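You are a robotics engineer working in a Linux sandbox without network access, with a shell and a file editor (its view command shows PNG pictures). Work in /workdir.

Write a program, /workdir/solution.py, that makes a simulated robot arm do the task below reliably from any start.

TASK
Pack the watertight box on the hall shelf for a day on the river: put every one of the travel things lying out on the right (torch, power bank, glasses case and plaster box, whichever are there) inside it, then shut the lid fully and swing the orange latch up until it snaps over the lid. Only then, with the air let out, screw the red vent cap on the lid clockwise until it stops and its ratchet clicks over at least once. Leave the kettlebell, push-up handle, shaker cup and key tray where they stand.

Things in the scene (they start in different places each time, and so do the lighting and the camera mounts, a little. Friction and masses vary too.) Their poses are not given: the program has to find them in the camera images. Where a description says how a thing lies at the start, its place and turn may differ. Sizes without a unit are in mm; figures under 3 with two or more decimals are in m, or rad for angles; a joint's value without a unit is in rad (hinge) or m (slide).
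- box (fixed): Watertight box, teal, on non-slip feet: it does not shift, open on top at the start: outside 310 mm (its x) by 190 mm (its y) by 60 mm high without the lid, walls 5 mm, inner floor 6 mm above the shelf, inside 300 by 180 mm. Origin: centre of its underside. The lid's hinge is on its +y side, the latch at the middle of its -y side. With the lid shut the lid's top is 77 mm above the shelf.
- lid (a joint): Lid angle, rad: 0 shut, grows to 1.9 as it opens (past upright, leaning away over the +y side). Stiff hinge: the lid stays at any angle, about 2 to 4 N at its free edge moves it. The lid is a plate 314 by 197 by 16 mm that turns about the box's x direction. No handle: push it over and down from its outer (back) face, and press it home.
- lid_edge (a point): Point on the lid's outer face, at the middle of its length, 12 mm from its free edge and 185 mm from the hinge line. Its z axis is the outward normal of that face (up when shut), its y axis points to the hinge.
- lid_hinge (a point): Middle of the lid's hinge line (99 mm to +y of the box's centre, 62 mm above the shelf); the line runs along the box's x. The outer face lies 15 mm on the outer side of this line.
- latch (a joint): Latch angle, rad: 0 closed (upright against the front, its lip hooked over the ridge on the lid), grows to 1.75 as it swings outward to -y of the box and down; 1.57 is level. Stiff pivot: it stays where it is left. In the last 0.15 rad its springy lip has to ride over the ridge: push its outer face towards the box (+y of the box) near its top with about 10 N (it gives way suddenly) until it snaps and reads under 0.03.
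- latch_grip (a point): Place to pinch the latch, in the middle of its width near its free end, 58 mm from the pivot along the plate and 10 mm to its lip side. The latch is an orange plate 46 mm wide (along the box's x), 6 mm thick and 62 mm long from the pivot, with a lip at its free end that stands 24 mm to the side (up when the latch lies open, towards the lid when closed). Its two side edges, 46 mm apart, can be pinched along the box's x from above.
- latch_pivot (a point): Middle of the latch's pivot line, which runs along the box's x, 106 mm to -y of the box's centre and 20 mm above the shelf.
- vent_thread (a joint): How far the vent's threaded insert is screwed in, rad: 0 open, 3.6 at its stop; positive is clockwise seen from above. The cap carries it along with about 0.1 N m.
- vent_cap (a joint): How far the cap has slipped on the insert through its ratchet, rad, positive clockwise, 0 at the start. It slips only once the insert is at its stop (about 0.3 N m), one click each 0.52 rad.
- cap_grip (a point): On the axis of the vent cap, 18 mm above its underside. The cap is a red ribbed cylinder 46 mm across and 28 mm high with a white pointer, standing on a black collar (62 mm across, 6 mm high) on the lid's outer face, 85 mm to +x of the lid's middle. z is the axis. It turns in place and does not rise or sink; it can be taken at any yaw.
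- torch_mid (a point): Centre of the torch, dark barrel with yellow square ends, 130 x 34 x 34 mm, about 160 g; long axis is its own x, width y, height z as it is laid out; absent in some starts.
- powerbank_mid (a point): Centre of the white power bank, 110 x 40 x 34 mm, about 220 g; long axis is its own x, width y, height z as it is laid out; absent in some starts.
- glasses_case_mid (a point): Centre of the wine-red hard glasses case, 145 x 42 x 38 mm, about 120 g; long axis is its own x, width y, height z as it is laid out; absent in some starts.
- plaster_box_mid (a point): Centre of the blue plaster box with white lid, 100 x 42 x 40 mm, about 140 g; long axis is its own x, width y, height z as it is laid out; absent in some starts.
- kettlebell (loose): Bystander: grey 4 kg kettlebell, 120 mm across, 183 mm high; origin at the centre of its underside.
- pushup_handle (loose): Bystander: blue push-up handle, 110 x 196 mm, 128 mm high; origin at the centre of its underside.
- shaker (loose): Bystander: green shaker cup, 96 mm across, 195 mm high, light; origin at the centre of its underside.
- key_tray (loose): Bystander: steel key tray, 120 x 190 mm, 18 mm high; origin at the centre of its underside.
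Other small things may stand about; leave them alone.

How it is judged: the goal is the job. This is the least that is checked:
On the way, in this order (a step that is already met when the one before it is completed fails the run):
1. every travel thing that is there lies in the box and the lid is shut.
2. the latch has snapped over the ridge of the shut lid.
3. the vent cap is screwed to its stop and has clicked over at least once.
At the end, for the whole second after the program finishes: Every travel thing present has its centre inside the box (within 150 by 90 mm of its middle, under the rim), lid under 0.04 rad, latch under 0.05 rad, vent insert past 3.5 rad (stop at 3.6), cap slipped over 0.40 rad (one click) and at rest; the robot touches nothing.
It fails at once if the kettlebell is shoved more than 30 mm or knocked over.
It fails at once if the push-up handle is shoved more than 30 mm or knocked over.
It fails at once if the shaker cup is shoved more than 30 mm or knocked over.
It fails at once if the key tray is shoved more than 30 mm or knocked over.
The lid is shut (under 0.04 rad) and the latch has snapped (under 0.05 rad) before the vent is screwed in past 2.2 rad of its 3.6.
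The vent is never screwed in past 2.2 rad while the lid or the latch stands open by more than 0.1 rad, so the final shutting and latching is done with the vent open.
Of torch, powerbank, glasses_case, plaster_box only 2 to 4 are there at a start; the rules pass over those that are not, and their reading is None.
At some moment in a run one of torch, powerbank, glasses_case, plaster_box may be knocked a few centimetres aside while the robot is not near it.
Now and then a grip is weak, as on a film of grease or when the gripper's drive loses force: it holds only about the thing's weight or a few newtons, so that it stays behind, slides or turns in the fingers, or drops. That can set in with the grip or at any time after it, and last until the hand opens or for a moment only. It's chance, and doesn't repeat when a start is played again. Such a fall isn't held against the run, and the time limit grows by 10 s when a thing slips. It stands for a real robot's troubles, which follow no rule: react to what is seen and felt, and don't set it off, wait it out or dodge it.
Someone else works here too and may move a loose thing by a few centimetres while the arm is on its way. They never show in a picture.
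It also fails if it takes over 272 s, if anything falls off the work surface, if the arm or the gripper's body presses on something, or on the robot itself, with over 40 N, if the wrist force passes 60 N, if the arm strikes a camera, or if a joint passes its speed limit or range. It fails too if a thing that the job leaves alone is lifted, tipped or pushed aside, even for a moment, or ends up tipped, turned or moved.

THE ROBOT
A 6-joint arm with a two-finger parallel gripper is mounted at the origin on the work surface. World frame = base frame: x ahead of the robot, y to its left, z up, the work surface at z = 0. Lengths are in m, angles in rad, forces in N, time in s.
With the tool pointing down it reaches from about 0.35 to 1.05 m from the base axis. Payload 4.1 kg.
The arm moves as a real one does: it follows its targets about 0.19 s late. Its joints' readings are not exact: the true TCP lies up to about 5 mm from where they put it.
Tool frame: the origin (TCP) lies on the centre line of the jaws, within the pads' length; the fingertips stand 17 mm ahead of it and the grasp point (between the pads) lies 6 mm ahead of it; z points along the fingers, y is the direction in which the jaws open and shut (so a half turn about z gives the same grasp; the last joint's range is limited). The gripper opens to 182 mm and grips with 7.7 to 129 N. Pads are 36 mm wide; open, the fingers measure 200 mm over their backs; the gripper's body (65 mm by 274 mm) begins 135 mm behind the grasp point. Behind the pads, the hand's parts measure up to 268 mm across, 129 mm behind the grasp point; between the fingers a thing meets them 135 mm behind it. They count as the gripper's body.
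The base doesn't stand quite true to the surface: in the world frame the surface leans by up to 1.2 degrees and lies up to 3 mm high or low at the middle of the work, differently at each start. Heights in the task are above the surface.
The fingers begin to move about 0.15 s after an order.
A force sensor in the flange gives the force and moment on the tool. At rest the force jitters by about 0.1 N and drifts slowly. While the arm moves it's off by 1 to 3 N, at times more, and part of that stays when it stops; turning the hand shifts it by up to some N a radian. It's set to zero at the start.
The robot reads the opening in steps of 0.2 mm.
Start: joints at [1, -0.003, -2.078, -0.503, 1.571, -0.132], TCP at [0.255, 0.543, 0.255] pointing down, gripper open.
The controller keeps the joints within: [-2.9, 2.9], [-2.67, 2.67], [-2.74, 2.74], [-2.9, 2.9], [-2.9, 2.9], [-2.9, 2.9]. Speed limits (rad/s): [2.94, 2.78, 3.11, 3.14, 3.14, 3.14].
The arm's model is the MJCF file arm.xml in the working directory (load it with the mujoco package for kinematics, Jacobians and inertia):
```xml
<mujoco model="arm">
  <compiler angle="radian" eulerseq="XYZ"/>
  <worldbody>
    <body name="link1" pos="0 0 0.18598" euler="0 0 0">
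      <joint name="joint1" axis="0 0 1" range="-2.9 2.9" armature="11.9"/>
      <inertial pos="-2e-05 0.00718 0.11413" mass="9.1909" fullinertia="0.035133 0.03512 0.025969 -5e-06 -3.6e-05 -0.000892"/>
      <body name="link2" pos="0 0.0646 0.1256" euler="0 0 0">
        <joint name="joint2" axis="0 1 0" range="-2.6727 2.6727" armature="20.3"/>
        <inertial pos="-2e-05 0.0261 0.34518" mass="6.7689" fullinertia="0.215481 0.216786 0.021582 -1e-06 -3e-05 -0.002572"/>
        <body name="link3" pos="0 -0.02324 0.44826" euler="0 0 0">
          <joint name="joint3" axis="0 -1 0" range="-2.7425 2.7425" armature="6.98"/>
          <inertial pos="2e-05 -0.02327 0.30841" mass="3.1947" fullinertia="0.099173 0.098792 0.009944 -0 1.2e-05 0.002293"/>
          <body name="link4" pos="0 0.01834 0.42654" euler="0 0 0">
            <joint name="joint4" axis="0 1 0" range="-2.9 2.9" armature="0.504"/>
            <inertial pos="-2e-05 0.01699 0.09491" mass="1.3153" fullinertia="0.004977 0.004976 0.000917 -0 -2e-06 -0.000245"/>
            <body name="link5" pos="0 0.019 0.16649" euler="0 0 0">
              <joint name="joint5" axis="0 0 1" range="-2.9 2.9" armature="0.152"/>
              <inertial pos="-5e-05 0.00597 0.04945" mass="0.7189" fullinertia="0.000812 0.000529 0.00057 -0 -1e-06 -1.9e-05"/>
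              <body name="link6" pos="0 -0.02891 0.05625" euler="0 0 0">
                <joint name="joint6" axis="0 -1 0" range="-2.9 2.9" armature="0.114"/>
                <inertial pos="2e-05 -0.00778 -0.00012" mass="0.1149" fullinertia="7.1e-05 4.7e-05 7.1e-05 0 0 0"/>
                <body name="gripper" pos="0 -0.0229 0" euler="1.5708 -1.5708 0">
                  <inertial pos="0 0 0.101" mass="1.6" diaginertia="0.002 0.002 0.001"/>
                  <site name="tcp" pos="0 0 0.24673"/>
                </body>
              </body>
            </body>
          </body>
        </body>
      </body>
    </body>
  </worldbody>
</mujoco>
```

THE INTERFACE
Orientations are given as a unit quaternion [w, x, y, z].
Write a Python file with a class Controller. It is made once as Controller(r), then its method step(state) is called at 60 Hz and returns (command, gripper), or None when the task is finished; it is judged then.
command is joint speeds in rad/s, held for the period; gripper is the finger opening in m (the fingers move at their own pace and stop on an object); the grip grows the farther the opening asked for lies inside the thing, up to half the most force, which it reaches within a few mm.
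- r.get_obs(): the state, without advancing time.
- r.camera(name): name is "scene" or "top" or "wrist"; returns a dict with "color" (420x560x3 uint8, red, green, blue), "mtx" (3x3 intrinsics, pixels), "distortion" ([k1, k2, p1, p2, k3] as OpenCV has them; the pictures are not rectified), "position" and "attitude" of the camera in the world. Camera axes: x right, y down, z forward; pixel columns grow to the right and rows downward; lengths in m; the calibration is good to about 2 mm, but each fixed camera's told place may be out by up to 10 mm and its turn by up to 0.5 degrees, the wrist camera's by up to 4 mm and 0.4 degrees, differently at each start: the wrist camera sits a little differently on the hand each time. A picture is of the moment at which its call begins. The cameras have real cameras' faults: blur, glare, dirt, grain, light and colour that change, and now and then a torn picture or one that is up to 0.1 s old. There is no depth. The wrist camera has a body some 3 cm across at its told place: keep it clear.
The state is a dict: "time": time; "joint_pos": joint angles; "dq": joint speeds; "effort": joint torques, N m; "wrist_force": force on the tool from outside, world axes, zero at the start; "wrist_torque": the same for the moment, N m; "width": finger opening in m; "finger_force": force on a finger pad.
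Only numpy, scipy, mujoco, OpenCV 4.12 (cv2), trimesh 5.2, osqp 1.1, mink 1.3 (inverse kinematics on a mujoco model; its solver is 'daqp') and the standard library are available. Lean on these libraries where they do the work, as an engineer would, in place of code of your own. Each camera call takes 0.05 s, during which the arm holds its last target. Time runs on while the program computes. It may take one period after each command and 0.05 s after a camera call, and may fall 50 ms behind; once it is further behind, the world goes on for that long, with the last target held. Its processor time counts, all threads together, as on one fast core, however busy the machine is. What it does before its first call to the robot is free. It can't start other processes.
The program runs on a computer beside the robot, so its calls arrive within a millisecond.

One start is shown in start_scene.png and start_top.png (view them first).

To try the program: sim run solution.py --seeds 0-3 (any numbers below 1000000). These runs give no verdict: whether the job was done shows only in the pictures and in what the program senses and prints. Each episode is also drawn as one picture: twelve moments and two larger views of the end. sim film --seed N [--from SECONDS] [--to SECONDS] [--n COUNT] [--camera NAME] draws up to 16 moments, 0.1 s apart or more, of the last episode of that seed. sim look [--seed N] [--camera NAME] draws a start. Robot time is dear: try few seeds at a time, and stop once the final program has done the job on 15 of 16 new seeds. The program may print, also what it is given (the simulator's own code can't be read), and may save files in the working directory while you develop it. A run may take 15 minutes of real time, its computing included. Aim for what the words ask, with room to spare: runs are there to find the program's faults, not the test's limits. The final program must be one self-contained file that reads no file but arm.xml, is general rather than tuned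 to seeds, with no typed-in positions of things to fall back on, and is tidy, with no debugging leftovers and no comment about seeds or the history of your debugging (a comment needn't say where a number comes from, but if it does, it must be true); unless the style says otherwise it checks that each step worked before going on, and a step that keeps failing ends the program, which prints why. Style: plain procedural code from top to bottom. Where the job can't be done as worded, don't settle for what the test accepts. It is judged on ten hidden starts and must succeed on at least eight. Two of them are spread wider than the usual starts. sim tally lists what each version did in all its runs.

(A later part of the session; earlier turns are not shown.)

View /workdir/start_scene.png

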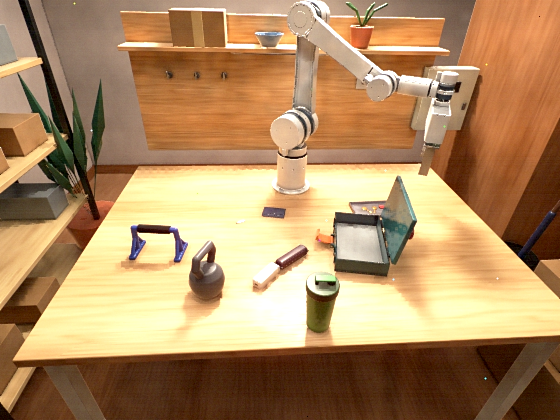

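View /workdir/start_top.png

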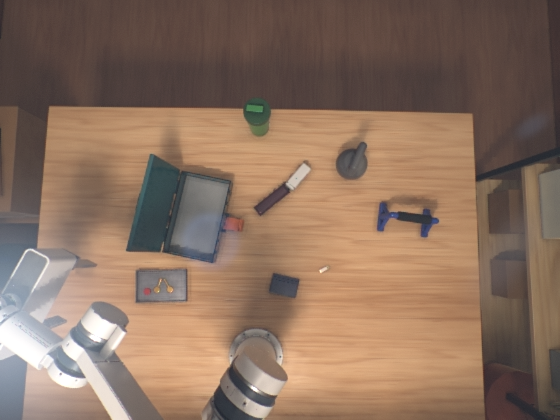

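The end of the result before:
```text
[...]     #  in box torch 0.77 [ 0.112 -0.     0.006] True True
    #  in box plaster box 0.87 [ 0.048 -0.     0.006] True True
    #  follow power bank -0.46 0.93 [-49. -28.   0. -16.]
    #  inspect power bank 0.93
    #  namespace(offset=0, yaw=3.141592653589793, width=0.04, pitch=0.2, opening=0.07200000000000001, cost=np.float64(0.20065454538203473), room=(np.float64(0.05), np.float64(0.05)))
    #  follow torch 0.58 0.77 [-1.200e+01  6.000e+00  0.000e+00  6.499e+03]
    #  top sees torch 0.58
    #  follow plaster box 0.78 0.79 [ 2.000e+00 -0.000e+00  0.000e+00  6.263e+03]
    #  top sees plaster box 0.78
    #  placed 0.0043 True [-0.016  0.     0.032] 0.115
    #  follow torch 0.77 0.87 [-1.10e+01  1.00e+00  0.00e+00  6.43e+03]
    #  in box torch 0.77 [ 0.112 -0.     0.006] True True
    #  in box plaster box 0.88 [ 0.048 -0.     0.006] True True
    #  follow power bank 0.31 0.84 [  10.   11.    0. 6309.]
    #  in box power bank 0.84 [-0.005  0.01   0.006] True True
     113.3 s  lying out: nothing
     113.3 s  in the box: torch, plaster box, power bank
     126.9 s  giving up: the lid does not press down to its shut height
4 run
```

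```bash
cd /workdir; python - <<'E'
import sys,time; sys.path[:0]=['dev']
from off import *
A,L0=read('dev/w/35385391.pkl'); B,L1=read('dev/w/38754830.pkl') if os.path.exists('dev/w/38754830.pkl') else read(glob.glob('dev/w/387548*')[0])
sheet([p for p in A if 45<p['t']<109 and p['mtx'][0,0]>400 and p['info']['pose'][2]>.29][:7]+B[-1:])
plot(L0,100,128,'m1.png')
i=np.where((L0[1:,18]-L0[:-1,18]>.005)&(L0[1:,9]<.04))[0]
for k in i[:3]:
    X=L0[k+24:k+80:5]; print(X[0,0]); print(((X[:,7:10]-L0[k,7:10])*1e3).round(1).T)
p=B[-1]; view(p); print(p['info']['things'],p['info']['bystanders'])
E
```

View /workdir/m0.png

View /workdir/m1.png

```text
52.5
[[ -0.9  -0.8  -0.8  -1.1  -2.2  -4.2  -6.1  -6.   -4.9  -3.3  -2.   -1.1]
 [ -0.1  -0.1  -0.1  -0.1  -0.3  -0.5  -0.6  -0.3   0.4   1.2   2.    2.7]
 [  0.3   1.4   2.1   2.7   5.1  12.8  28.3  53.4  86.4 124.3 163.3 199.5]]
79.6667
[[ -1.1  -1.   -1.   -1.4  -2.7  -4.9  -6.3  -6.   -4.7  -3.   -1.5  -0.5]
 [ -0.2  -0.1  -0.1  -0.2  -0.4  -0.7  -0.8  -0.4   0.3   1.2   2.    2.7]
 [  0.7   1.6   2.1   2.6   5.   12.5  28.2  53.3  86.3 124.2 163.2 199.4]]
105.325
[[  5.6   6.6   7.1   7.1   6.2   5.2   4.7   5.    6.1   7.5   8.5   8.8]
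 [  0.5   0.6   0.7   0.7   0.6   0.7   0.9   1.3   1.9   2.6   3.3   3.8]
 [  5.4   6.3   6.7   7.2   9.7  18.1  34.9  60.7  94.4 133.  172.2 207.9]]
[{'name': 'torch', 'pose': array([ 0.634, -0.139,  0.   ,  1.026]), 'sure': np.float32(1.0294423), 'laid': False, 'tidy': False, 'in_the_way': False}, {'name': 'plaster box', 'pose': array([0.614, 0.108, 0.006, 1.38 ]), 'sure': np.float32(0.8611487), 'laid': True, 'tidy': np.True_, 'in_the_way': False}, {'name': 'power bank', 'pose': array([ 0.551,  0.12 ,  0.006, -4.903]), 'sure': np.float32(0.73068094), 'laid': True, 'tidy': np.True_, 'in_the_way': False}] [{'name': 'shaker', 'pose': array([ 0.76 , -0.078,  0.   ,  0.   ]), 'sure': np.float32(0.7445329), 'laid': False, 'tidy': False, 'in_the_way': False}, {'name': 'push-up handle', 'pose': array([ 0.527, -0.52 ,  0.   ,  0.178]), 'sure': np.float32(0.7992158), 'laid': False, 'tidy': False, 'in_the_way': False}, {'name': 'kettlebell', 'pose': array([ 0.777, -0.271,  0.   ,  0.   ]), 'sure': np.float32(0.6969976), 'laid': False, 'tidy': False, 'in_the_way': False}]
```

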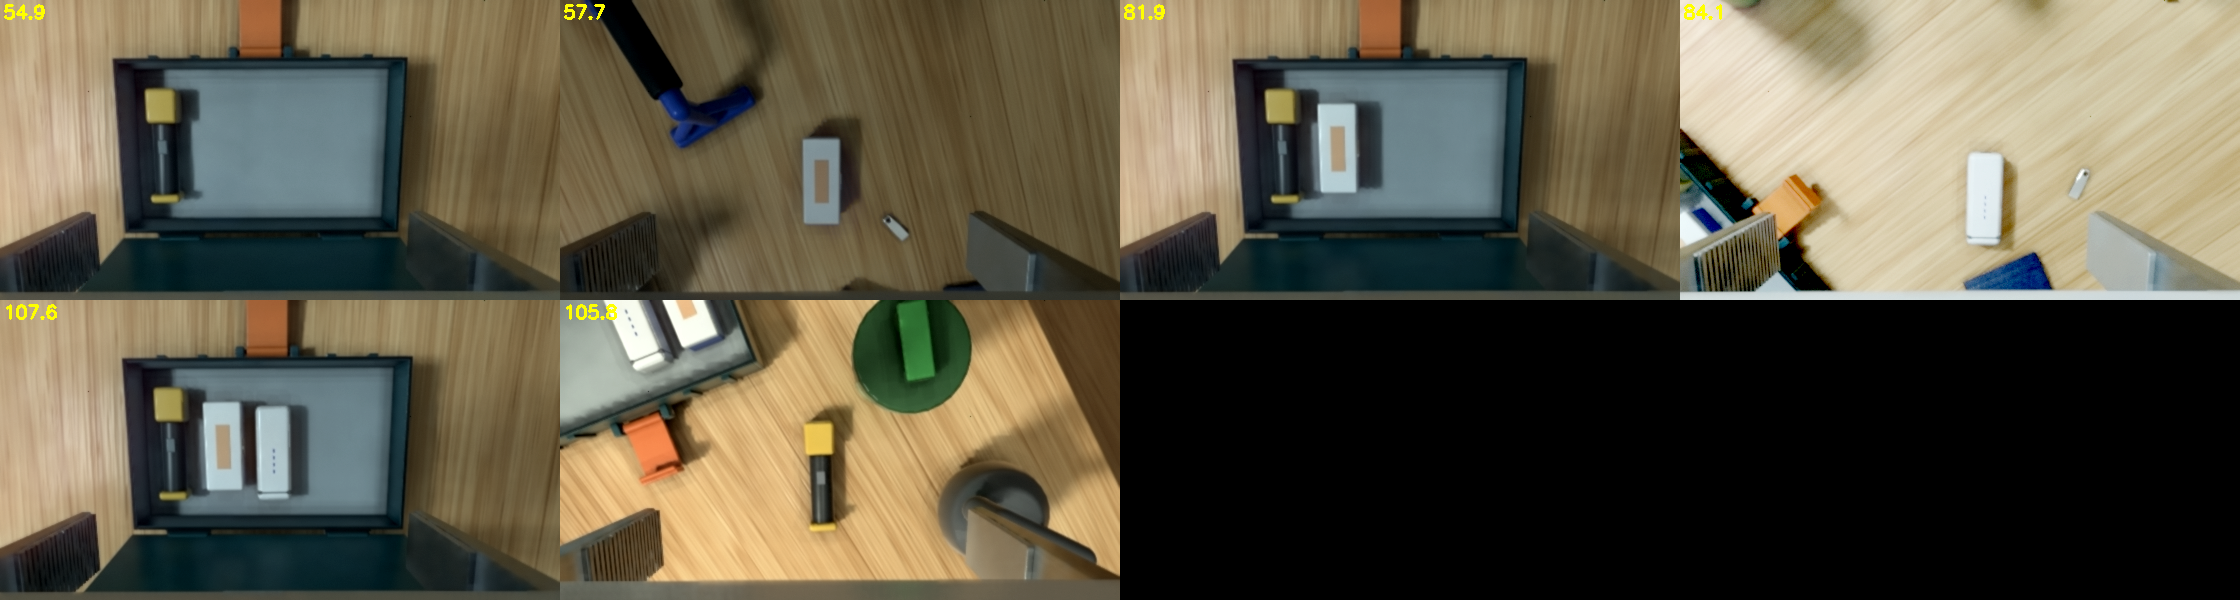

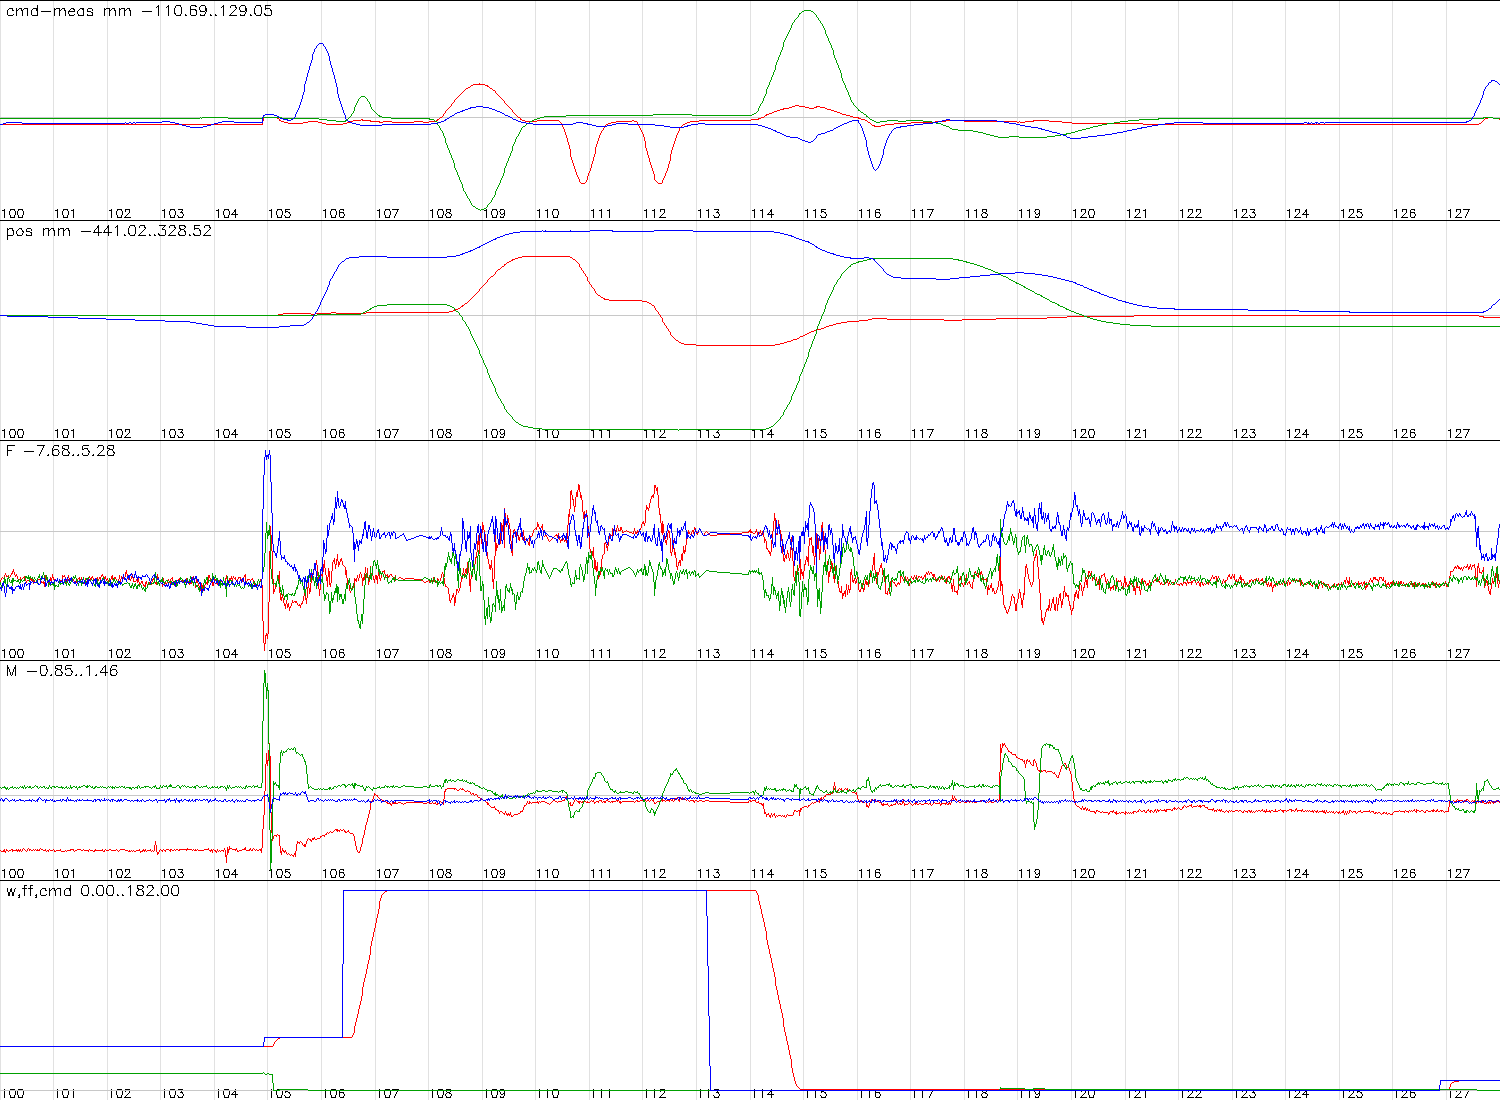

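```bash
cd /workdir; python - <<'E'
import sys,time; sys.path[:0]=['dev']
from off import *
for f in sorted(glob.glob('dev/w/*.pkl')):
    P,L=read(f); still=np.r_[[False]*40,np.abs(L[40:,1:7]-L[:-40,1:7]).max(1)<1e-6]
    e=(L[:,1:4]-L[:,7:10])*1e3; out=[];last=np.zeros(3)
    for k in np.where(still)[0]:
        if np.abs(e[k]-last).max()>1.5: out.append(f'{L[k,0]:.1f}:{e[k].round(1)}'); last=e[k]
    print(f,*out[:10])
P,L=read('dev/w/35385391.pkl'); plot(L,82,100,'m1.png')
dt=np.diff(L[:,0]); print([(round(float(L[k,0]),2),round(float(dt[k]),3)) for k in np.where((dt>.02)&(L[1:,0]>82)&(L[1:,0]<100))[0]])
E
```

View /workdir/m1.png

```text
dev/w/35385391.pkl 92.6:[-7.3  5.4 -4.2] 126.2:[-8.  -0.9 -5.5]
dev/w/37152775.pkl
dev/w/37718515.pkl 171.1:[ 1.4 -6.7  3.2] 171.2:[ 0.9 -4.9  2. ]
dev/w/38050038.pkl
dev/w/38272149.pkl
dev/w/38754829.pkl
dev/w/39195403.pkl
dev/w/39311249.pkl
dev/w/42629988.pkl
[(81.93, 0.275), (83.88, 0.067), (83.94, 0.067), (84.01, 0.067), (84.07, 0.267), (86.16, 0.067), (86.22, 0.067), (86.29, 0.067), (95.11, 0.067), (95.18, 0.067), (95.24, 0.067), (95.31, 0.333)]
```

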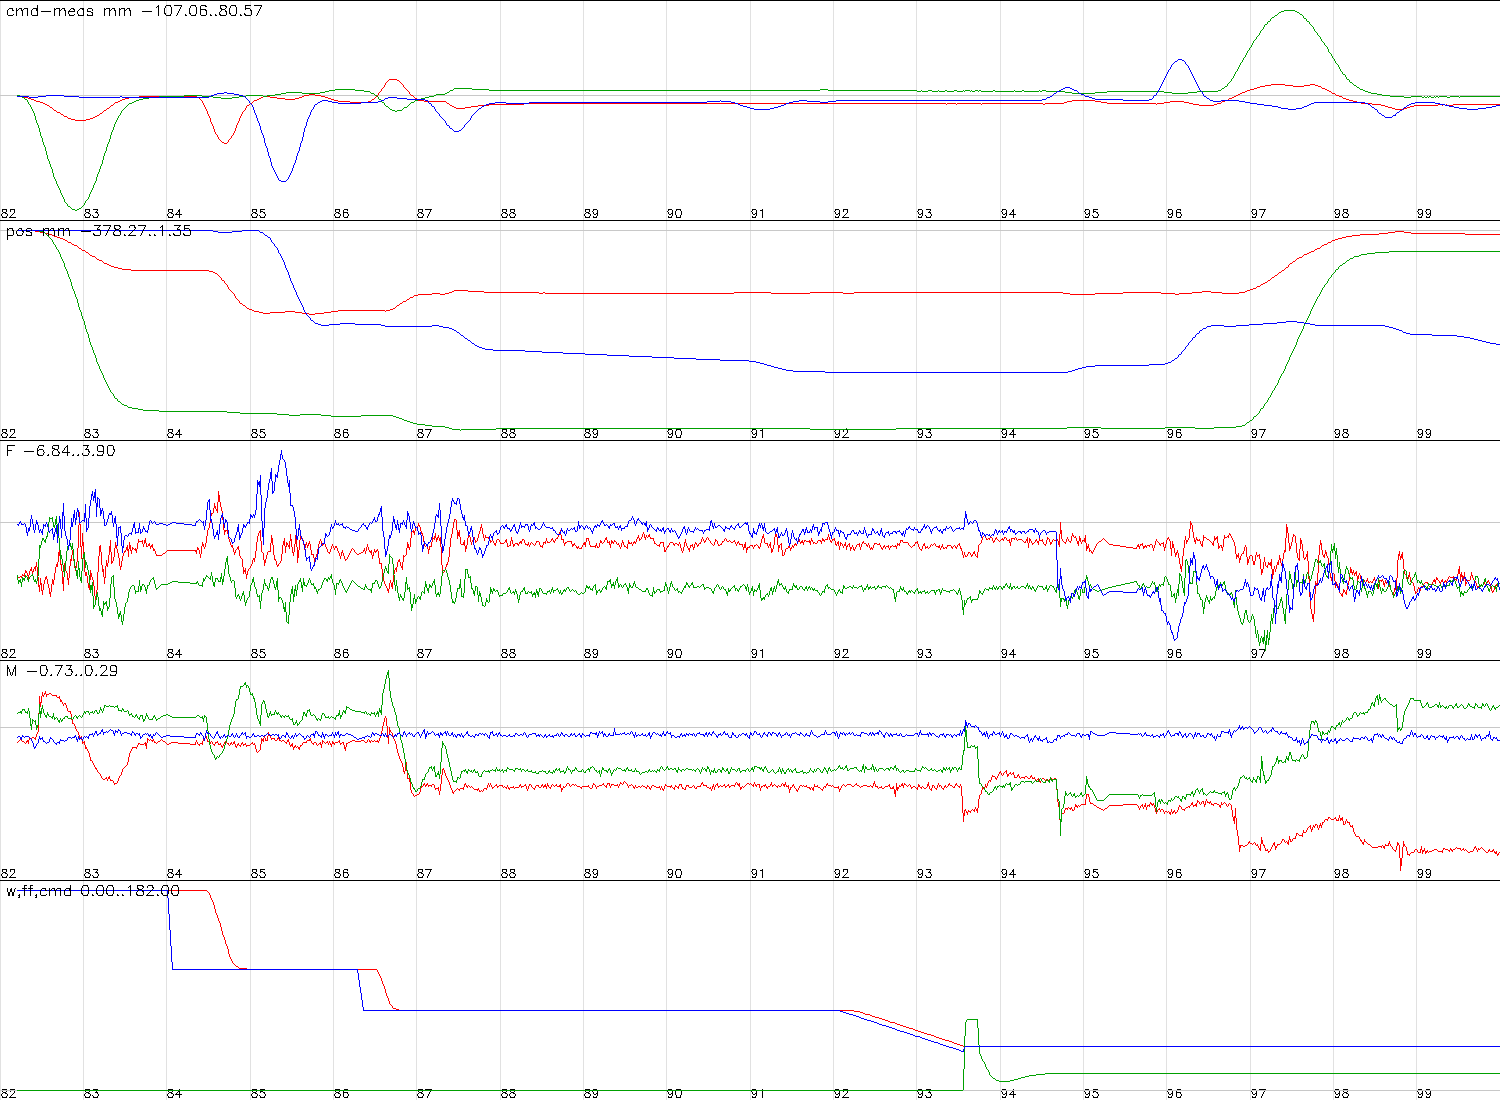

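```bash
cd /workdir; python - <<'E'
import sys,time; sys.path[:0]=['dev']
from off import *
P,L=read('dev/w/35385391.pkl')
for r in L[(L[:,0]>85)&(L[:,0]<88)][::15]: print(r[0],r[1:7],r[-6:])
bot.level=np.eye(3); bot.origin=np.zeros(3)
for z in (.025,.06,.11,.2,.3):
  for r in (.3,.33,.36,.39,.42):
    pose=np.array([r,0,z,0,0,0]); q=joints(pose,np.array([0,0,-2.1,-.5,np.pi/2,0]),12)
    print(f'z{z} r{r} q3 {q[2]:.2f} d {np.linalg.norm(CONFIG.data.xanchor[1]-CONFIG.data.xanchor[3]):.3f}',end=' | ')
  print()
E
```

```text
85.0083 [ 0.348 -0.121  0.294 -0.651  0.     0.   ] [-0.568 -0.674 -2.397 -0.152  1.588  0.083]
85.2583 [ 0.348 -0.121  0.219 -0.651  0.     0.   ] [-0.576 -0.682 -2.446 -0.194  1.588  0.075]
85.5083 [ 0.348 -0.121  0.131 -0.651  0.     0.   ] [-0.576 -0.572 -2.612 -0.474  1.588  0.075]
85.7583 [ 0.348 -0.121  0.116 -0.651  0.     0.   ] [-0.576 -0.37  -2.729 -0.776  1.588  0.075]
86.0083 [ 0.348 -0.121  0.116 -0.651  0.     0.   ] [-0.576 -0.327 -2.741 -0.849  1.588  0.079]
86.4083 [ 0.348 -0.121  0.116 -0.651  0.003  0.   ] [-0.57  -0.323 -2.742 -0.86   1.588  0.081]
86.6583 [ 0.367 -0.135  0.116 -0.651  0.122  0.   ] [-0.569 -0.302 -2.724 -0.831  1.588  0.081]
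86.9083 [ 0.379 -0.145  0.116 -0.651  0.2    0.   ] [-0.57  -0.188 -2.569 -0.675  1.596  0.071]
87.1583 [ 0.379 -0.145  0.113 -0.651  0.2    0.   ] [-0.577 -0.138 -2.502 -0.606  1.599  0.063]
87.4083 [ 0.379 -0.145  0.084 -0.651  0.2    0.   ] [-0.584 -0.111 -2.498 -0.631  1.6    0.061]
87.6583 [ 0.379 -0.145  0.067 -0.651  0.2    0.   ] [-0.584 -0.027 -2.521 -0.737  1.6    0.061]
87.9083 [ 0.379 -0.145  0.067 -0.651  0.2    0.   ] [-0.584  0.01  -2.536 -0.786  1.6    0.061]
z0.025 r0.3 q3 -2.99 d 0.068 | z0.025 r0.33 q3 -2.92 d 0.099 | z0.025 r0.36 q3 -2.85 d 0.129 | z0.025 r0.39 q3 -2.78 d 0.160 | z0.025 r0.42 q3 -2.71 d 0.190 | 
z0.06 r0.3 q3 -2.96 d 0.082 | z0.06 r0.33 q3 -2.90 d 0.109 | z0.06 r0.36 q3 -2.83 d 0.137 | z0.06 r0.39 q3 -2.76 d 0.166 | z0.06 r0.42 q3 -2.69 d 0.196 | 
z0.11 r0.3 q3 -2.88 d 0.118 | z0.11 r0.33 q3 -2.83 d 0.138 | z0.11 r0.36 q3 -2.77 d 0.161 | z0.11 r0.39 q3 -2.71 d 0.186 | z0.11 r0.42 q3 -2.65 d 0.213 | 
z0.2 r0.3 q3 -2.69 d 0.199 | z0.2 r0.33 q3 -2.66 d 0.211 | z0.2 r0.36 q3 -2.62 d 0.227 | z0.2 r0.39 q3 -2.57 d 0.246 | z0.2 r0.42 q3 -2.52 d 0.266 | 
z0.3 r0.3 q3 -2.46 d 0.295 | z0.3 r0.33 q3 -2.44 d 0.303 | z0.3 r0.36 q3 -2.41 d 0.314 | z0.3 r0.39 q3 -2.37 d 0.328 | z0.3 r0.42 q3 -2.33 d 0.344 |
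```

```bash
cd /workdir; python - <<'E'
import sys; sys.path[:0]=['dev']
from ed import *
rep('''    speed = np.clip((joints(pose, bot.q) - bot.q) * RATE, -2.4, 2.4)''','''    target = np.clip(joints(pose, bot.q), -JOINT_LIMITS, JOINT_LIMITS)
    speed = np.clip((target - bot.q) * RATE, -2.4, 2.4)''')
rep('''TASK = mink''','''JOINT_LIMITS = ARM.jnt_range[:, 1] - .015
TASK = mink''')
rep('''with its wrist clear of the obstacles and of its own shoulder."""''','''with its wrist link clear of the obstacles."""''')
cut('''    shoulder, wrist = CONFIG''','def command','''    link = (np.linspace(CONFIG.data.xanchor[3], CONFIG.data.xanchor[5], 6) - bot.origin) @ bot.level
    room = np.linalg.norm(points[points[:, 2] > .1, None, :3] - link, axis=2).min(initial=1)
    return (np.abs(q) < JOINT_LIMITS - .03).all() and room > .06


''')
rep("((.05, 0), (-.06, -.055), (-.06, .055))","((.09, 0), (-.01, -.055), (-.01, .055))")
rep('''        + rectangle(.031, .065, -.017, .017, .034, .01, YELLOWER, (3, 4))[:3],''','''        + rectangle(.031, .065, -.017, .017, .034, .01, YELLOWER, (3, 4))[:3]
        + [side((-.065, .017), (-.065, -.017), .03, .01, YELLOWER, 3)],''')
rep('''         patch("yellow", (.041, .055), (-.007, .007), .034)], 2 * np.pi),''','''         patch("yellow", (.041, .055), (-.009, .009), .034) + patch("yellow", (-.061,), (-.009, .009), .03)], 2 * np.pi),''')
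cut('def hand_for','def inspect','''def hand_for(pose, grasp, roll):
    """Hand pose that holds a thing at this pose."""
    return within_twist(np.r_[placed(pose, (grasp.offset, 0, grasp.height))[0], pose[3] + grasp.yaw, grasp.pitch, roll])


def thing_for(hands, grasp):
    """Poses of the held thing for these hand poses."""
    yaw = hands[:, 3:4] - grasp.yaw
    return np.c_[hands[:, :2] - grasp.offset * np.c_[np.cos(yaw), np.sin(yaw)], hands[:, 2] - grasp.height, yaw]


def plan_place(thing, grasp, points):
    """Hand pose that lays the thing in the box, which is filled from its far end; None if there is no room."""
    spots = [(x, 0, yaw) for x in np.arange(.12, -.125, -.004) for yaw in (np.pi / 2, -np.pi / 2)]
    spots += list(product((.06, .03, 0, -.03, -.06), (-.05, -.03, .03, .05), (0, np.pi)))
    poses = np.array([on_box(x, y, FLOOR, yaw)[:4] for x, y, yaw in spots])
    room = thing_room(points, thing.name, poses) - .002
    spots, poses, room = np.array(spots)[room > .002], poses[room > .002], room[room > .002]
    for roll in (0, .08, -.08, .16, -.16) if len(poses) else ():
        hands = np.array([hand_for(pose, grasp, roll) for pose in poses])
        free = np.minimum.reduce([room, body_room(points, hands) - .008, finger_room(points, hands, grasp.width + .008)])
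        twist = np.abs(hands[:, 3] - hand_for(thing.pose, grasp, 0)[3])
        cost = -spots[:, 0] + .5 * (spots[:, 1] != 0) + 80 * np.maximum(.008 - free, 0) + .001 * twist
        for i in np.argsort(np.where(free > .002, cost, np.inf))[:4]:
            if free[i] > .002 and arm_fits(points, hands[i]):
                return hands[i]
    return None


def grasps_of(name):
    """Ways to hold a thing, the plainest first: across it, also off its middle and with the hand leaning, or by its ends."""
    length, width, _ = SIZES[name]
    offsets = (0, -.015, -.03) if name == "torch" else (0, -.015, .015, -.03, .03)
    holds = [(offset, yaw, BARREL if name == "torch" else width) for offset in offsets for yaw in (0, np.pi)]
    holds += [(0, yaw, length) for yaw in (-np.pi / 2, np.pi / 2)]
    grasps = []
    for (offset, yaw, span), pitch, roll, gap in product(holds, (0, -.2, .2, -.4, .4, -.55, .55),
                                                         (0, -.11, .11, -.22, .22), (.016, .011, .006)):
        if span < length or roll == 0:
            tips = max(.006, .003 + (span / 2 + gap + .009) * abs(roll))
            grasps.append(SimpleNamespace(
                offset=offset, yaw=yaw, pitch=pitch, roll=roll, width=span, opening=span + 2 * gap,
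                height=tips + TIP * np.cos(pitch) + .015 * abs(np.sin(pitch)),
                cost=8 * abs(offset) + abs(pitch) + 2.5 * abs(roll) + 2 * (span == length) + 40 * (.016 - gap)))
    return sorted(grasps, key=lambda grasp: grasp.cost)


GRASPS = {name: grasps_of(name) for name in SIZES}


def plan_grasp(thing, clutter=np.empty((0, 4))):
    """The best grasp, by plainness and room around the hand, from which the thing can be laid in the box; or None."""
    points, best, placeable = obstacles(thing), None, {}
    near = points[np.linalg.norm(points[:, :2] - thing.pose[:2], axis=1) < .24]
    tall = near[near[:, 2] > .09]
    for base in (.025, .044, RIM) if is_perched(thing) else (FLOOR * is_inside(thing.pose),):
        thing.pose[2] = base
        for grasp in GRASPS[thing.name]:
            if best and grasp.cost >= best.cost:
                break
            hand = hand_for(thing.pose, grasp, grasp.roll)[None]
            body = body_room(tall, hand)[0]
            fingers = finger_room(near, hand, grasp.opening, 0.)[0] if body > .004 else 0
            if fingers <= 0:
                continue
            cost = (grasp.cost + 100 * max(.01 - fingers, 0) + 60 * max(.02 - body, 0) + .04 * abs(hand[0, 3] - bot.pose[3])
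                    + 100 * np.clip(.004 - finger_room(clutter, hand, grasp.opening, grasp.width)[0], 0, .006))
            if (best is None or cost < best.cost) and arm_fits(points, hand[0]):
                hold = grasp.offset, grasp.yaw, grasp.pitch
                if hold not in placeable and len(placeable) < 12:
                    placeable[hold] = plan_place(thing, grasp, points) is not None
                if placeable.get(hold):
                    best = SimpleNamespace(**{**vars(grasp), "cost": cost, "hand": hand[0], "room": (round(fingers,4), round(body,4))})
        if best:
            break
    return best


''')
rep("low = hand_for(thing.pose, grasp) * (1, 1, 1, 1, 0, 0) + (0, 0, .09, 0, 0, 0)","low = np.r_[grasp.hand[:2], thing.pose[2] + (.115 if np.hypot(*thing.pose[:2]) > .42 else .17), grasp.hand[3], 0, 0]")
rep("(-.04, 0, 0))[0], low[3:]]","(-.025, 0, 0))[0], low[3:]]")
rep('''        if is_clear(thing, behind, low, .11) and np.hypot(*behind[:2]) > .36:
            yield from travel(behind, .11)
        else:
            yield from travel(low, grasp.opening)
        before = thing.pose
        follow((yield from look("wrist")), thing, .07)
        if thing.pose is not before:
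            say(f"the {thing.name} has been moved")
            grasp = plan_grasp(thing, clutter)
''','''        yield from travel(behind, .11) if is_clear(thing, behind, low, .11) else travel(low, grasp.opening)
        before = thing.pose
        follow((yield from look("wrist")), thing, .07)
        if thing.pose is not before:
            say(f"the {thing.name} has been moved")
            grasp = plan_grasp(thing, clutter)
''')
rep("    hand = hand_for(thing.pose, grasp)\n","    hand = grasp.hand\n")
rep("print('# ', grasp)","print('# ', grasp and {k: np.round(v,3).tolist() for k,v in vars(grasp).items() if k!='hand'})")
rep('''    points, angles = obstacles(box=False), np.linspace(bot.latch, 0, 8)
    rooms = {lean: body_room(points, np.array([hand_at(angle, *lean) for angle in angles])).min()
             for lean in product(pitches, (0, -.1, .1, -.2, .2, -.3, .3))}
''','''    points, rooms = obstacles(box=False), {}
    for lean in product(pitches, (0, -.1, .1, -.2, .2, -.3, .3)):
        hands = np.array([hand_at(angle, *lean) for angle in np.linspace(bot.latch, 0, 8)])
        rooms[lean] = body_room(points, hands).min() if arm_fits(points, hands[0]) else -1
''')
rep("at_height(goal[2] + .003, goal), .03","at_height(goal[2] + .005, goal), .03")
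rep('''    yield from release(bot.state["width"] + .008)


def next_thing''','''    yield from release(bot.state["width"] + .008)
    yield from move(at_height(bot.pose[2] + .035), .1)


def next_thing''')
rep("print('#  placed', round(tcp()[2] - goal[2],4), thing.laid, in_box_frame(goal).round(3), height)","print('#  placed', round(tcp()[2] - goal[2],4), thing.laid, in_box_frame(goal).round(3), goal[4:], height)")
rep('''    for _ in range(14):
        thing = next_thing()''','''    for _ in range(12):
        thing = next_thing()''')
rep('''        if thing in bot.things and is_inside(thing.pose):
            yield from check_box()''','''        if thing in bot.things and is_inside(thing.pose) or thing.refused:
            yield from check_box()''')
rep('''    in_the_way: bool''','''    refused: int = 0            # how often no grasp was found for it
    in_the_way: bool''')
rep('''        say(f"no room to grip the {thing.name}")
        return None''','''        thing.refused += 1
        if thing.refused > 2:
            raise Failure(f"there is no room to grip the {thing.name} and lay it in the box")
        return None''')
rep("    return loose[0] if loose else None","    return min(loose, key=lambda thing: thing.refused, default=None)")
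save()
E
cat > dev/t4.py <<'E'
import sys,time; sys.path[:0]=['dev']
from off import *
for f in sorted(glob.glob('dev/w/*.pkl')):
    P,L=read(f); p=[p for p in P if p['info']['things']][0]; view(p); i=p['info']; bot.pose=i['pose']
    bot.things=[Thing(t['name'],t['pose'],1) for t in i['things']]; bot.bystanders=[Thing(t['name'],t['pose'],1) for t in i['bystanders']]
    for t in bot.things:
        t0=time.process_time(); g=plan_grasp(t); print(f[-12:-4],t.name,t.pose,g and {k: np.round(v,3).tolist() for k,v in vars(g).items() if k not in('hand','width')},round(time.process_time()-t0,2))
E
python dev/t4.py
```

```text
35385391 torch [ 0.515 -0.217  0.     5.869] {'offset': 0, 'yaw': 0, 'pitch': 0, 'roll': 0, 'opening': 0.059, 'height': 0.023, 'cost': 0.0, 'room': [0.048, 0.048]} 0.14
35385391 plaster box [ 0.392 -0.337  0.     1.284] {'offset': 0, 'yaw': 3.142, 'pitch': 0, 'roll': 0, 'opening': 0.074, 'height': 0.023, 'cost': 0.058, 'room': [0.05, 0.023]} 0.32
35385391 power bank [ 0.428 -0.117  0.     2.507] {'offset': 0, 'yaw': 3.142, 'pitch': 0, 'roll': 0, 'opening': 0.072, 'height': 0.023, 'cost': 0.009, 'room': [0.044, 0.05]} 0.17
37152775 torch [ 0.423 -0.266  0.     4.135] {'offset': 0, 'yaw': 3.142, 'pitch': 0, 'roll': 0, 'opening': 0.059, 'height': 0.023, 'cost': 0.006, 'room': [0.05, 0.05]} 0.31
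37152775 glasses case [ 0.562 -0.396  0.     0.836] {'offset': 0, 'yaw': 0, 'pitch': 0, 'roll': 0, 'opening': 0.074, 'height': 0.023, 'cost': 0.0, 'room': [0.053, 0.03]} 0.16
37718515 glasses case [ 0.544 -0.31   0.     1.673] {'offset': 0, 'yaw': 3.142, 'pitch': -0.2, 'roll': 0, 'opening': 0.074, 'height': 0.026, 'cost': 0.231, 'room': [0.054, 0.02]} 0.87
37718515 power bank [ 0.54  -0.176  0.     1.911] {'offset': 0, 'yaw': 3.142, 'pitch': 0, 'roll': 0, 'opening': 0.072, 'height': 0.023, 'cost': 0.0, 'room': [0.034, 0.05]} 0.31
38050038 glasses case [ 0.413 -0.105  0.     2.217] {'offset': 0, 'yaw': 3.142, 'pitch': 0, 'roll': 0, 'opening': 0.074, 'height': 0.023, 'cost': 0.03, 'room': [0.05, 0.05]} 0.28
38050038 power bank [ 0.426 -0.41   0.     2.958] {'offset': 0, 'yaw': 3.142, 'pitch': 0, 'roll': 0, 'opening': 0.072, 'height': 0.023, 'cost': 0.0, 'room': [0.048, 0.05]} 0.28
38272149 torch [ 0.406 -0.454  0.     5.014] {'offset': 0, 'yaw': 0, 'pitch': 0, 'roll': 0.11, 'opening': 0.059, 'height': 0.024, 'cost': 0.336, 'room': [0.046, 0.029]} 0.15
38272149 glasses case [ 0.645 -0.269  0.     0.251] {'offset': 0, 'yaw': 0, 'pitch': 0, 'roll': 0, 'opening': 0.074, 'height': 0.023, 'cost': 0.0, 'room': [0.05, 0.05]} 0.15
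38754829 torch [ 0.633 -0.137  0.     1.042] {'offset': 0, 'yaw': 0, 'pitch': 0, 'roll': -0.22, 'opening': 0.059, 'height': 0.028, 'cost': 0.673, 'room': [0.047, 0.018]} 0.17
38754829 plaster box [ 0.54  -0.219  0.     0.474] {'offset': 0, 'yaw': 0, 'pitch': 0, 'roll': 0, 'opening': 0.074, 'height': 0.023, 'cost': 0.0, 'room': [0.039, 0.05]} 0.14
38754829 power bank [ 0.35  -0.316  0.     2.315] {'offset': 0, 'yaw': 3.142, 'pitch': 0, 'roll': 0, 'opening': 0.072, 'height': 0.023, 'cost': 0.052, 'room': [0.05, 0.05]} 0.15
39195403 glasses case [ 0.417 -0.237  0.     0.418] {'offset': 0, 'yaw': 0, 'pitch': 0, 'roll': 0, 'opening': 0.074, 'height': 0.023, 'cost': 0.0, 'room': [0.05, 0.05]} 0.18
39195403 plaster box [ 0.606 -0.207  0.     2.668] {'offset': 0, 'yaw': 3.142, 'pitch': -0.2, 'roll': 0, 'opening': 0.074, 'height': 0.026, 'cost': 0.236, 'room': [0.045, 0.023]} 0.31
39195403 power bank [ 0.483 -0.411  0.    -0.082] {'offset': -0.03, 'yaw': 0, 'pitch': -0.2, 'roll': 0, 'opening': 0.072, 'height': 0.026, 'cost': 0.46, 'room': [0.012, 0.022]} 0.71
39311249 torch [ 0.361 -0.376  0.     5.426] {'offset': 0, 'yaw': 0, 'pitch': 0, 'roll': 0, 'opening': 0.059, 'height': 0.023, 'cost': 0.0, 'room': [0.05, 0.05]} 0.15
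39311249 glasses case [ 0.636 -0.31   0.     2.383] {'offset': -0.03, 'yaw': 3.142, 'pitch': 0, 'roll': 0, 'opening': 0.074, 'height': 0.023, 'cost': 0.31, 'room': [0.064, 0.019]} 0.42
42629988 torch [ 0.558 -0.209  0.     1.112] {'offset': 0, 'yaw': 0, 'pitch': 0, 'roll': 0, 'opening': 0.059, 'height': 0.023, 'cost': 0.0, 'room': [0.013, 0.029]} 0.14
42629988 plaster box [ 0.656 -0.175  0.     0.808] {'offset': 0.015, 'yaw': 3.142, 'pitch': -0.2, 'roll': 0, 'opening': 0.074, 'height': 0.026, 'cost': 0.458, 'room': [0.02, 0.022]} 0.42
```

```bash
cd /workdir; cat > go.sh <<'E'
cat solution.py dev/rec.py > dev/x.py; sim run dev/x.py --seeds $1 > dev/last.txt; cat dev/last.txt >> dev/all.txt
grep -v -e drawn -e printed: -e "^    # [a-ce-z\[]" -e "#  follow" -e "#  top sees" -e "#  centre" -e "#  lean" -e "#  inspect" -e "#  felt" -e "in box .* True True" dev/last.txt | sed 's/(forces smoothed.*limit)//; s/^    //'
E
rm dev/w/3771*; sh go.sh 7-14
```

```text
seed 7: ran (175.32 s, 6.17 s of it while the program computed)
  peaks : {'wrist_N': 29.97, 'joint_speed': 0.76}; upsets: ['powerbank knocked at 30.2 s']
# dev/w/35385391.pkl
  20.8 s  box at [0.5064 0.1871 0.     0.0489], lid open by 1.69 rad
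  27.5 s  lying out: torch, plaster box, power bank
#  {'offset': 0, 'yaw': 0, 'pitch': 0, 'roll': 0, 'width': 0.027, 'opening': 0.059, 'height': 0.023, 'cost': 0.0, 'room': [0.048, 0.048]}
#  placed -0.0 True [ 0.112 -0.     0.029] [0. 0.] 0.115
#  {'offset': 0, 'yaw': 3.142, 'pitch': 0, 'roll': 0, 'width': 0.042, 'opening': 0.074, 'height': 0.023, 'cost': 0.001, 'room': [0.05, 0.024]}
#  placed 0.0001 True [ 0.052 -0.     0.029] [0. 0.] 0.115
#  {'offset': 0, 'yaw': 3.142, 'pitch': 0.2, 'roll': 0, 'width': 0.04, 'opening': 0.072, 'height': 0.026, 'cost': 0.201, 'room': [0.05, 0.05]}
#  placed 0.0001 True [-0.012  0.     0.032] [0.2 0. ] 0.115
 115.5 s  lying out: nothing
 115.5 s  in the box: torch, plaster box, power bank
 126.8 s  the lid is shut, its top at 77.3 mm
#  latch 1.4750000000000005
#  latch 0.45
#  face -0.1102 [ 4.6 22.7 -0. ]
#  latch 0.025
 153.5 s  the latch has snapped
 173.2 s  the cap has turned by 5.10 rad and resisted with 0.25 N m
 173.2 s  done
seed 8: ran (177.5 s, 5.58 s of it while the program computed)
  peaks : {'wrist_N': 28.13, 'joint_speed': 0.76}; upsets: ['plaster_box knocked at 15.6 s', 'powerbank was moved 16 mm at 33.6 s']
# dev/w/41327782.pkl
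  21.8 s  box at [ 0.4841  0.057   0.     -0.0205], lid open by 1.78 rad
  28.5 s  lying out: glasses case, plaster box, power bank
#  {'offset': 0, 'yaw': 0, 'pitch': 0, 'roll': 0, 'width': 0.042, 'opening': 0.074, 'height': 0.023, 'cost': 0.0, 'room': [0.048, 0.052]}
#  placed -0.0002 True [0.104 0.    0.029] [0. 0.] 0.115
#  {'offset': 0, 'yaw': 3.142, 'pitch': 0, 'roll': 0, 'width': 0.042, 'opening': 0.074, 'height': 0.023, 'cost': 0.001, 'room': [0.048, 0.05]}
#  placed -0.0005 True [ 0.04  -0.     0.029] [0. 0.] 0.115
#  {'offset': 0.015, 'yaw': 0, 'pitch': 0, 'roll': 0, 'width': 0.04, 'opening': 0.072, 'height': 0.023, 'cost': 0.121, 'room': [0.065, 0.028]}
#  placed -0.0007 True [-0.024  0.015  0.029] [0. 0.] 0.115
 117.7 s  lying out: nothing
 117.7 s  in the box: glasses case, plaster box, power bank
 128.6 s  the lid is shut, its top at 77.2 mm
#  latch 1.5250000000000006
#  latch 0.5
#  face -0.1098 [ 4.  22.1  5.4]
#  latch 0.0
 156.6 s  the latch has snapped
 175.4 s  the cap has turned by 4.95 rad and resisted with 0.23 N m
 175.4 s  done
seed 9: ran (150.77 s, 5.79 s of it while the program computed)
  peaks : {'wrist_N': 26.93, 'joint_speed': 0.76}; upsets: ['torch was moved 22 mm at 33.3 s', 'plaster_box knocked at 45.4 s']
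# dev/w/40291669.pkl
  21.8 s  box at [0.5201 0.0431 0.     0.1542], lid open by 1.67 rad
  28.4 s  lying out: torch, plaster box
  34.1 s  the torch has been moved
#  {'offset': 0, 'yaw': 0, 'pitch': 0, 'roll': 0, 'width': 0.027, 'opening': 0.059, 'height': 0.023, 'cost': 0.0, 'room': [0.063, 0.05]}
#  placed -0.0009 True [ 0.112 -0.     0.029] [0. 0.] 0.115
#  {'offset': 0, 'yaw': 3.142, 'pitch': 0, 'roll': 0, 'width': 0.042, 'opening': 0.074, 'height': 0.023, 'cost': 0.0, 'room': [0.05, 0.05]}
#  placed -0.0008 True [0.052 0.    0.029] [0. 0.] 0.115
  89.6 s  lying out: nothing
  89.6 s  in the box: torch, plaster box
 101.3 s  the lid is shut, its top at 77.3 mm
#  latch 1.3000000000000003
#  latch 0.45
#  face -0.1093 [-2. 22.  9.]
#  latch 0.0
 130.0 s  the latch has snapped
 148.7 s  the cap has turned by 4.95 rad and resisted with 0.30 N m
 148.7 s  done
seed 10: ran (152.87 s, 6.74 s of it while the program computed)
  peaks : {'wrist_N': 27.15, 'joint_speed': 0.76}; upsets: ['torch knocked at 16.2 s']
# dev/w/42740123.pkl
  20.9 s  box at [ 0.5026  0.1066  0.     -0.1101], lid open by 1.82 rad
  27.7 s  lying out: torch, plaster box
#  {'offset': -0.015, 'yaw': 3.142, 'pitch': 0, 'roll': 0, 'width': 0.027, 'opening': 0.059, 'height': 0.023, 'cost': 0.12, 'room': [0.023, 0.02]}
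#  placed -0.0006 True [ 0.112 -0.015  0.029] [0. 0.] 0.25
#  {'offset': 0.03, 'yaw': 3.142, 'pitch': -0.4, 'roll': 0, 'width': 0.042, 'opening': 0.074, 'height': 0.027, 'cost': 0.64, 'room': [0.05, 0.032]}
#  placed -0.0009 True [ 0.052 -0.03   0.033] [-0.4  0. ] 0.25
  92.1 s  lying out: nothing
  92.1 s  in the box: torch, plaster box
 103.6 s  the lid is shut, its top at 77.2 mm
#  latch 1.7000000000000006
#  latch 0.47500000000000003
#  face -0.1089 [14.3 20.7 -8.8]
#  latch 0.0
 131.7 s  the latch has snapped
 150.8 s  the cap has turned by 4.83 rad and resisted with 0.28 N m
 150.8 s  done
seed 11: ran (151.97 s, 6.76 s of it while the program computed)
  peaks : {'wrist_N': 28.43, 'joint_speed': 0.76}; upsets: ['powerbank knocked at 23.2 s']
# dev/w/36679703.pkl
  22.5 s  box at [ 0.4851  0.0523  0.     -0.0119], lid open by 1.81 rad
  29.2 s  lying out: torch, power bank
#  {'offset': 0, 'yaw': 0, 'pitch': 0, 'roll': 0, 'width': 0.04, 'opening': 0.072, 'height': 0.023, 'cost': 0.0, 'room': [0.022, 0.049]}
#  placed -0.0005 True [ 0.108 -0.     0.029] [0. 0.] 0.115
#  {'offset': 0, 'yaw': 0, 'pitch': 0, 'roll': 0, 'width': 0.027, 'opening': 0.059, 'height': 0.023, 'cost': 0.001, 'room': [0.05, 0.05]}
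#  placed -0.0003 True [0.052 0.    0.029] [0. 0.] 0.115
  91.4 s  lying out: nothing
  91.4 s  in the box: torch, power bank
 103.7 s  the lid is shut, its top at 77.2 mm
#  latch 1.3250000000000004
#  latch 0.375
#  face -0.1099 [ 4.  22.   5.1]
#  latch 0.025
 131.0 s  the latch has snapped
 149.9 s  the cap has turned by 4.98 rad and resisted with 0.27 N m
 149.9 s  done
seed 12: ran (192.94 s, 9.93 s of it while the program computed)
  peaks : {'wrist_N': 28.48, 'joint_speed': 0.76}; upsets: ['torch knocked at 15.1 s']
# dev/w/37261943.pkl
  21.8 s  box at [ 0.4836  0.2332  0.     -0.1384], lid open by 1.75 rad
  28.6 s  lying out: torch, glasses case, plaster box
#  {'offset': 0, 'yaw': 3.142, 'pitch': 0, 'roll': 0, 'width': 0.027, 'opening': 0.059, 'height': 0.023, 'cost': 0.001, 'room': [0.05, 0.05]}
#  placed -0.0003 True [0.112 0.    0.029] [0. 0.] 0.115
#  {'offset': 0, 'yaw': 3.142, 'pitch': 0, 'roll': 0, 'width': 0.042, 'opening': 0.074, 'height': 0.023, 'cost': 0.0, 'room': [0.05, 0.05]}
#  placed 0.0001 True [0.052 0.    0.029] [0. 0.] 0.115
#  {'offset': -0.03, 'yaw': 3.142, 'pitch': 0.2, 'roll': 0.22, 'width': 0.042, 'opening': 0.074, 'height': 0.033, 'cost': 1.865, 'room': [0.032, 0.005]}
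#  placed 0.0029 True [-0.012 -0.03   0.039] [0.2 0. ] 0.115
 120.3 s  lying out: glasses case
 123.9 s  no glasses case there
 129.0 s  lying out: nothing
 129.0 s  in the box: torch, glasses case, plaster box
 141.1 s  the lid is shut, its top at 77.2 mm
#  latch 1.3500000000000005
#  latch 0.6000000000000001
#  face -0.1098 [ 10.7  20.8 -13.2]
#  latch 0.0
 169.0 s  the latch has snapped
 190.9 s  the cap has turned by 5.01 rad and resisted with 0.27 N m
 190.9 s  done
seed 13: ran (178.8 s, 7.5 s of it while the program computed)
  peaks : {'wrist_N': 28.03, 'joint_speed': 0.76}; upsets: ['torch was moved 32 mm at 45.1 s', 'torch knocked at 48.4 s']
# dev/w/42188681.pkl
  21.0 s  box at [ 0.5044  0.1881  0.     -0.1039], lid open by 1.63 rad
  27.9 s  lying out: torch, plaster box, power bank
#  {'offset': 0, 'yaw': 3.142, 'pitch': 0, 'roll': 0, 'width': 0.042, 'opening': 0.074, 'height': 0.023, 'cost': 0.0, 'room': [0.032, 0.05]}
#  placed 0.0002 True [ 0.104 -0.     0.029] [0. 0.] 0.115
#  {'offset': 0, 'yaw': 3.142, 'pitch': 0, 'roll': -0.11, 'width': 0.04, 'opening': 0.072, 'height': 0.025, 'cost': 0.276, 'room': [0.019, 0.024]}
#  placed 0.0021 True [ 0.04  -0.     0.031] [0. 0.] 0.115
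#  {'offset': 0, 'yaw': 3.142, 'pitch': 0, 'roll': 0, 'width': 0.027, 'opening': 0.059, 'height': 0.023, 'cost': 0.012, 'room': [0.039, 0.02]}
#  placed -0.0008 True [-0.016  0.     0.029] [0. 0.] 0.25
 117.9 s  lying out: nothing
 117.9 s  in the box: torch, plaster box, power bank
 129.6 s  the lid is shut, its top at 77.2 mm
#  latch 1.7250000000000008
#  latch 0.47500000000000003
#  face -0.1097 [ 8.4 21.4 -9.3]
#  latch 0.0
 157.5 s  the latch has snapped
 176.7 s  the cap has turned by 4.98 rad and resisted with 0.26 N m
 176.7 s  done
seed 14: ran (150.1 s, 4.63 s of it while the program computed)
  peaks : {'wrist_N': 26.86, 'joint_speed': 0.76}; upsets: ['glasses_case knocked at 47.6 s']
# dev/w/39075959.pkl
  22.0 s  box at [0.5566 0.1455 0.     0.1574], lid open by 1.75 rad
  28.6 s  lying out: torch, glasses case
#  {'offset': 0, 'yaw': 0, 'pitch': 0, 'roll': 0, 'width': 0.027, 'opening': 0.059, 'height': 0.023, 'cost': 0.0, 'room': [0.056, 0.05]}
#  placed -0.0006 True [ 0.112 -0.     0.029] [0. 0.] 0.115
#  {'offset': 0, 'yaw': 0, 'pitch': 0, 'roll': 0, 'width': 0.042, 'opening': 0.074, 'height': 0.023, 'cost': 0.009, 'room': [0.05, 0.02]}
#  placed -0.0005 True [0.052 0.    0.029] [0. 0.] 0.115
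  90.1 s  lying out: nothing
  90.1 s  in the box: torch, glasses case
 101.5 s  the lid is shut, its top at 77.4 mm
#  latch 1.3000000000000003
#  latch 0.5
#  face -0.1104 [ 1.  22.6  1.6]
#  latch 0.0
 128.3 s  the latch has snapped
 148.0 s  the cap has turned by 5.13 rad and resisted with 0.27 N m
 148.0 s  done
8 run
```

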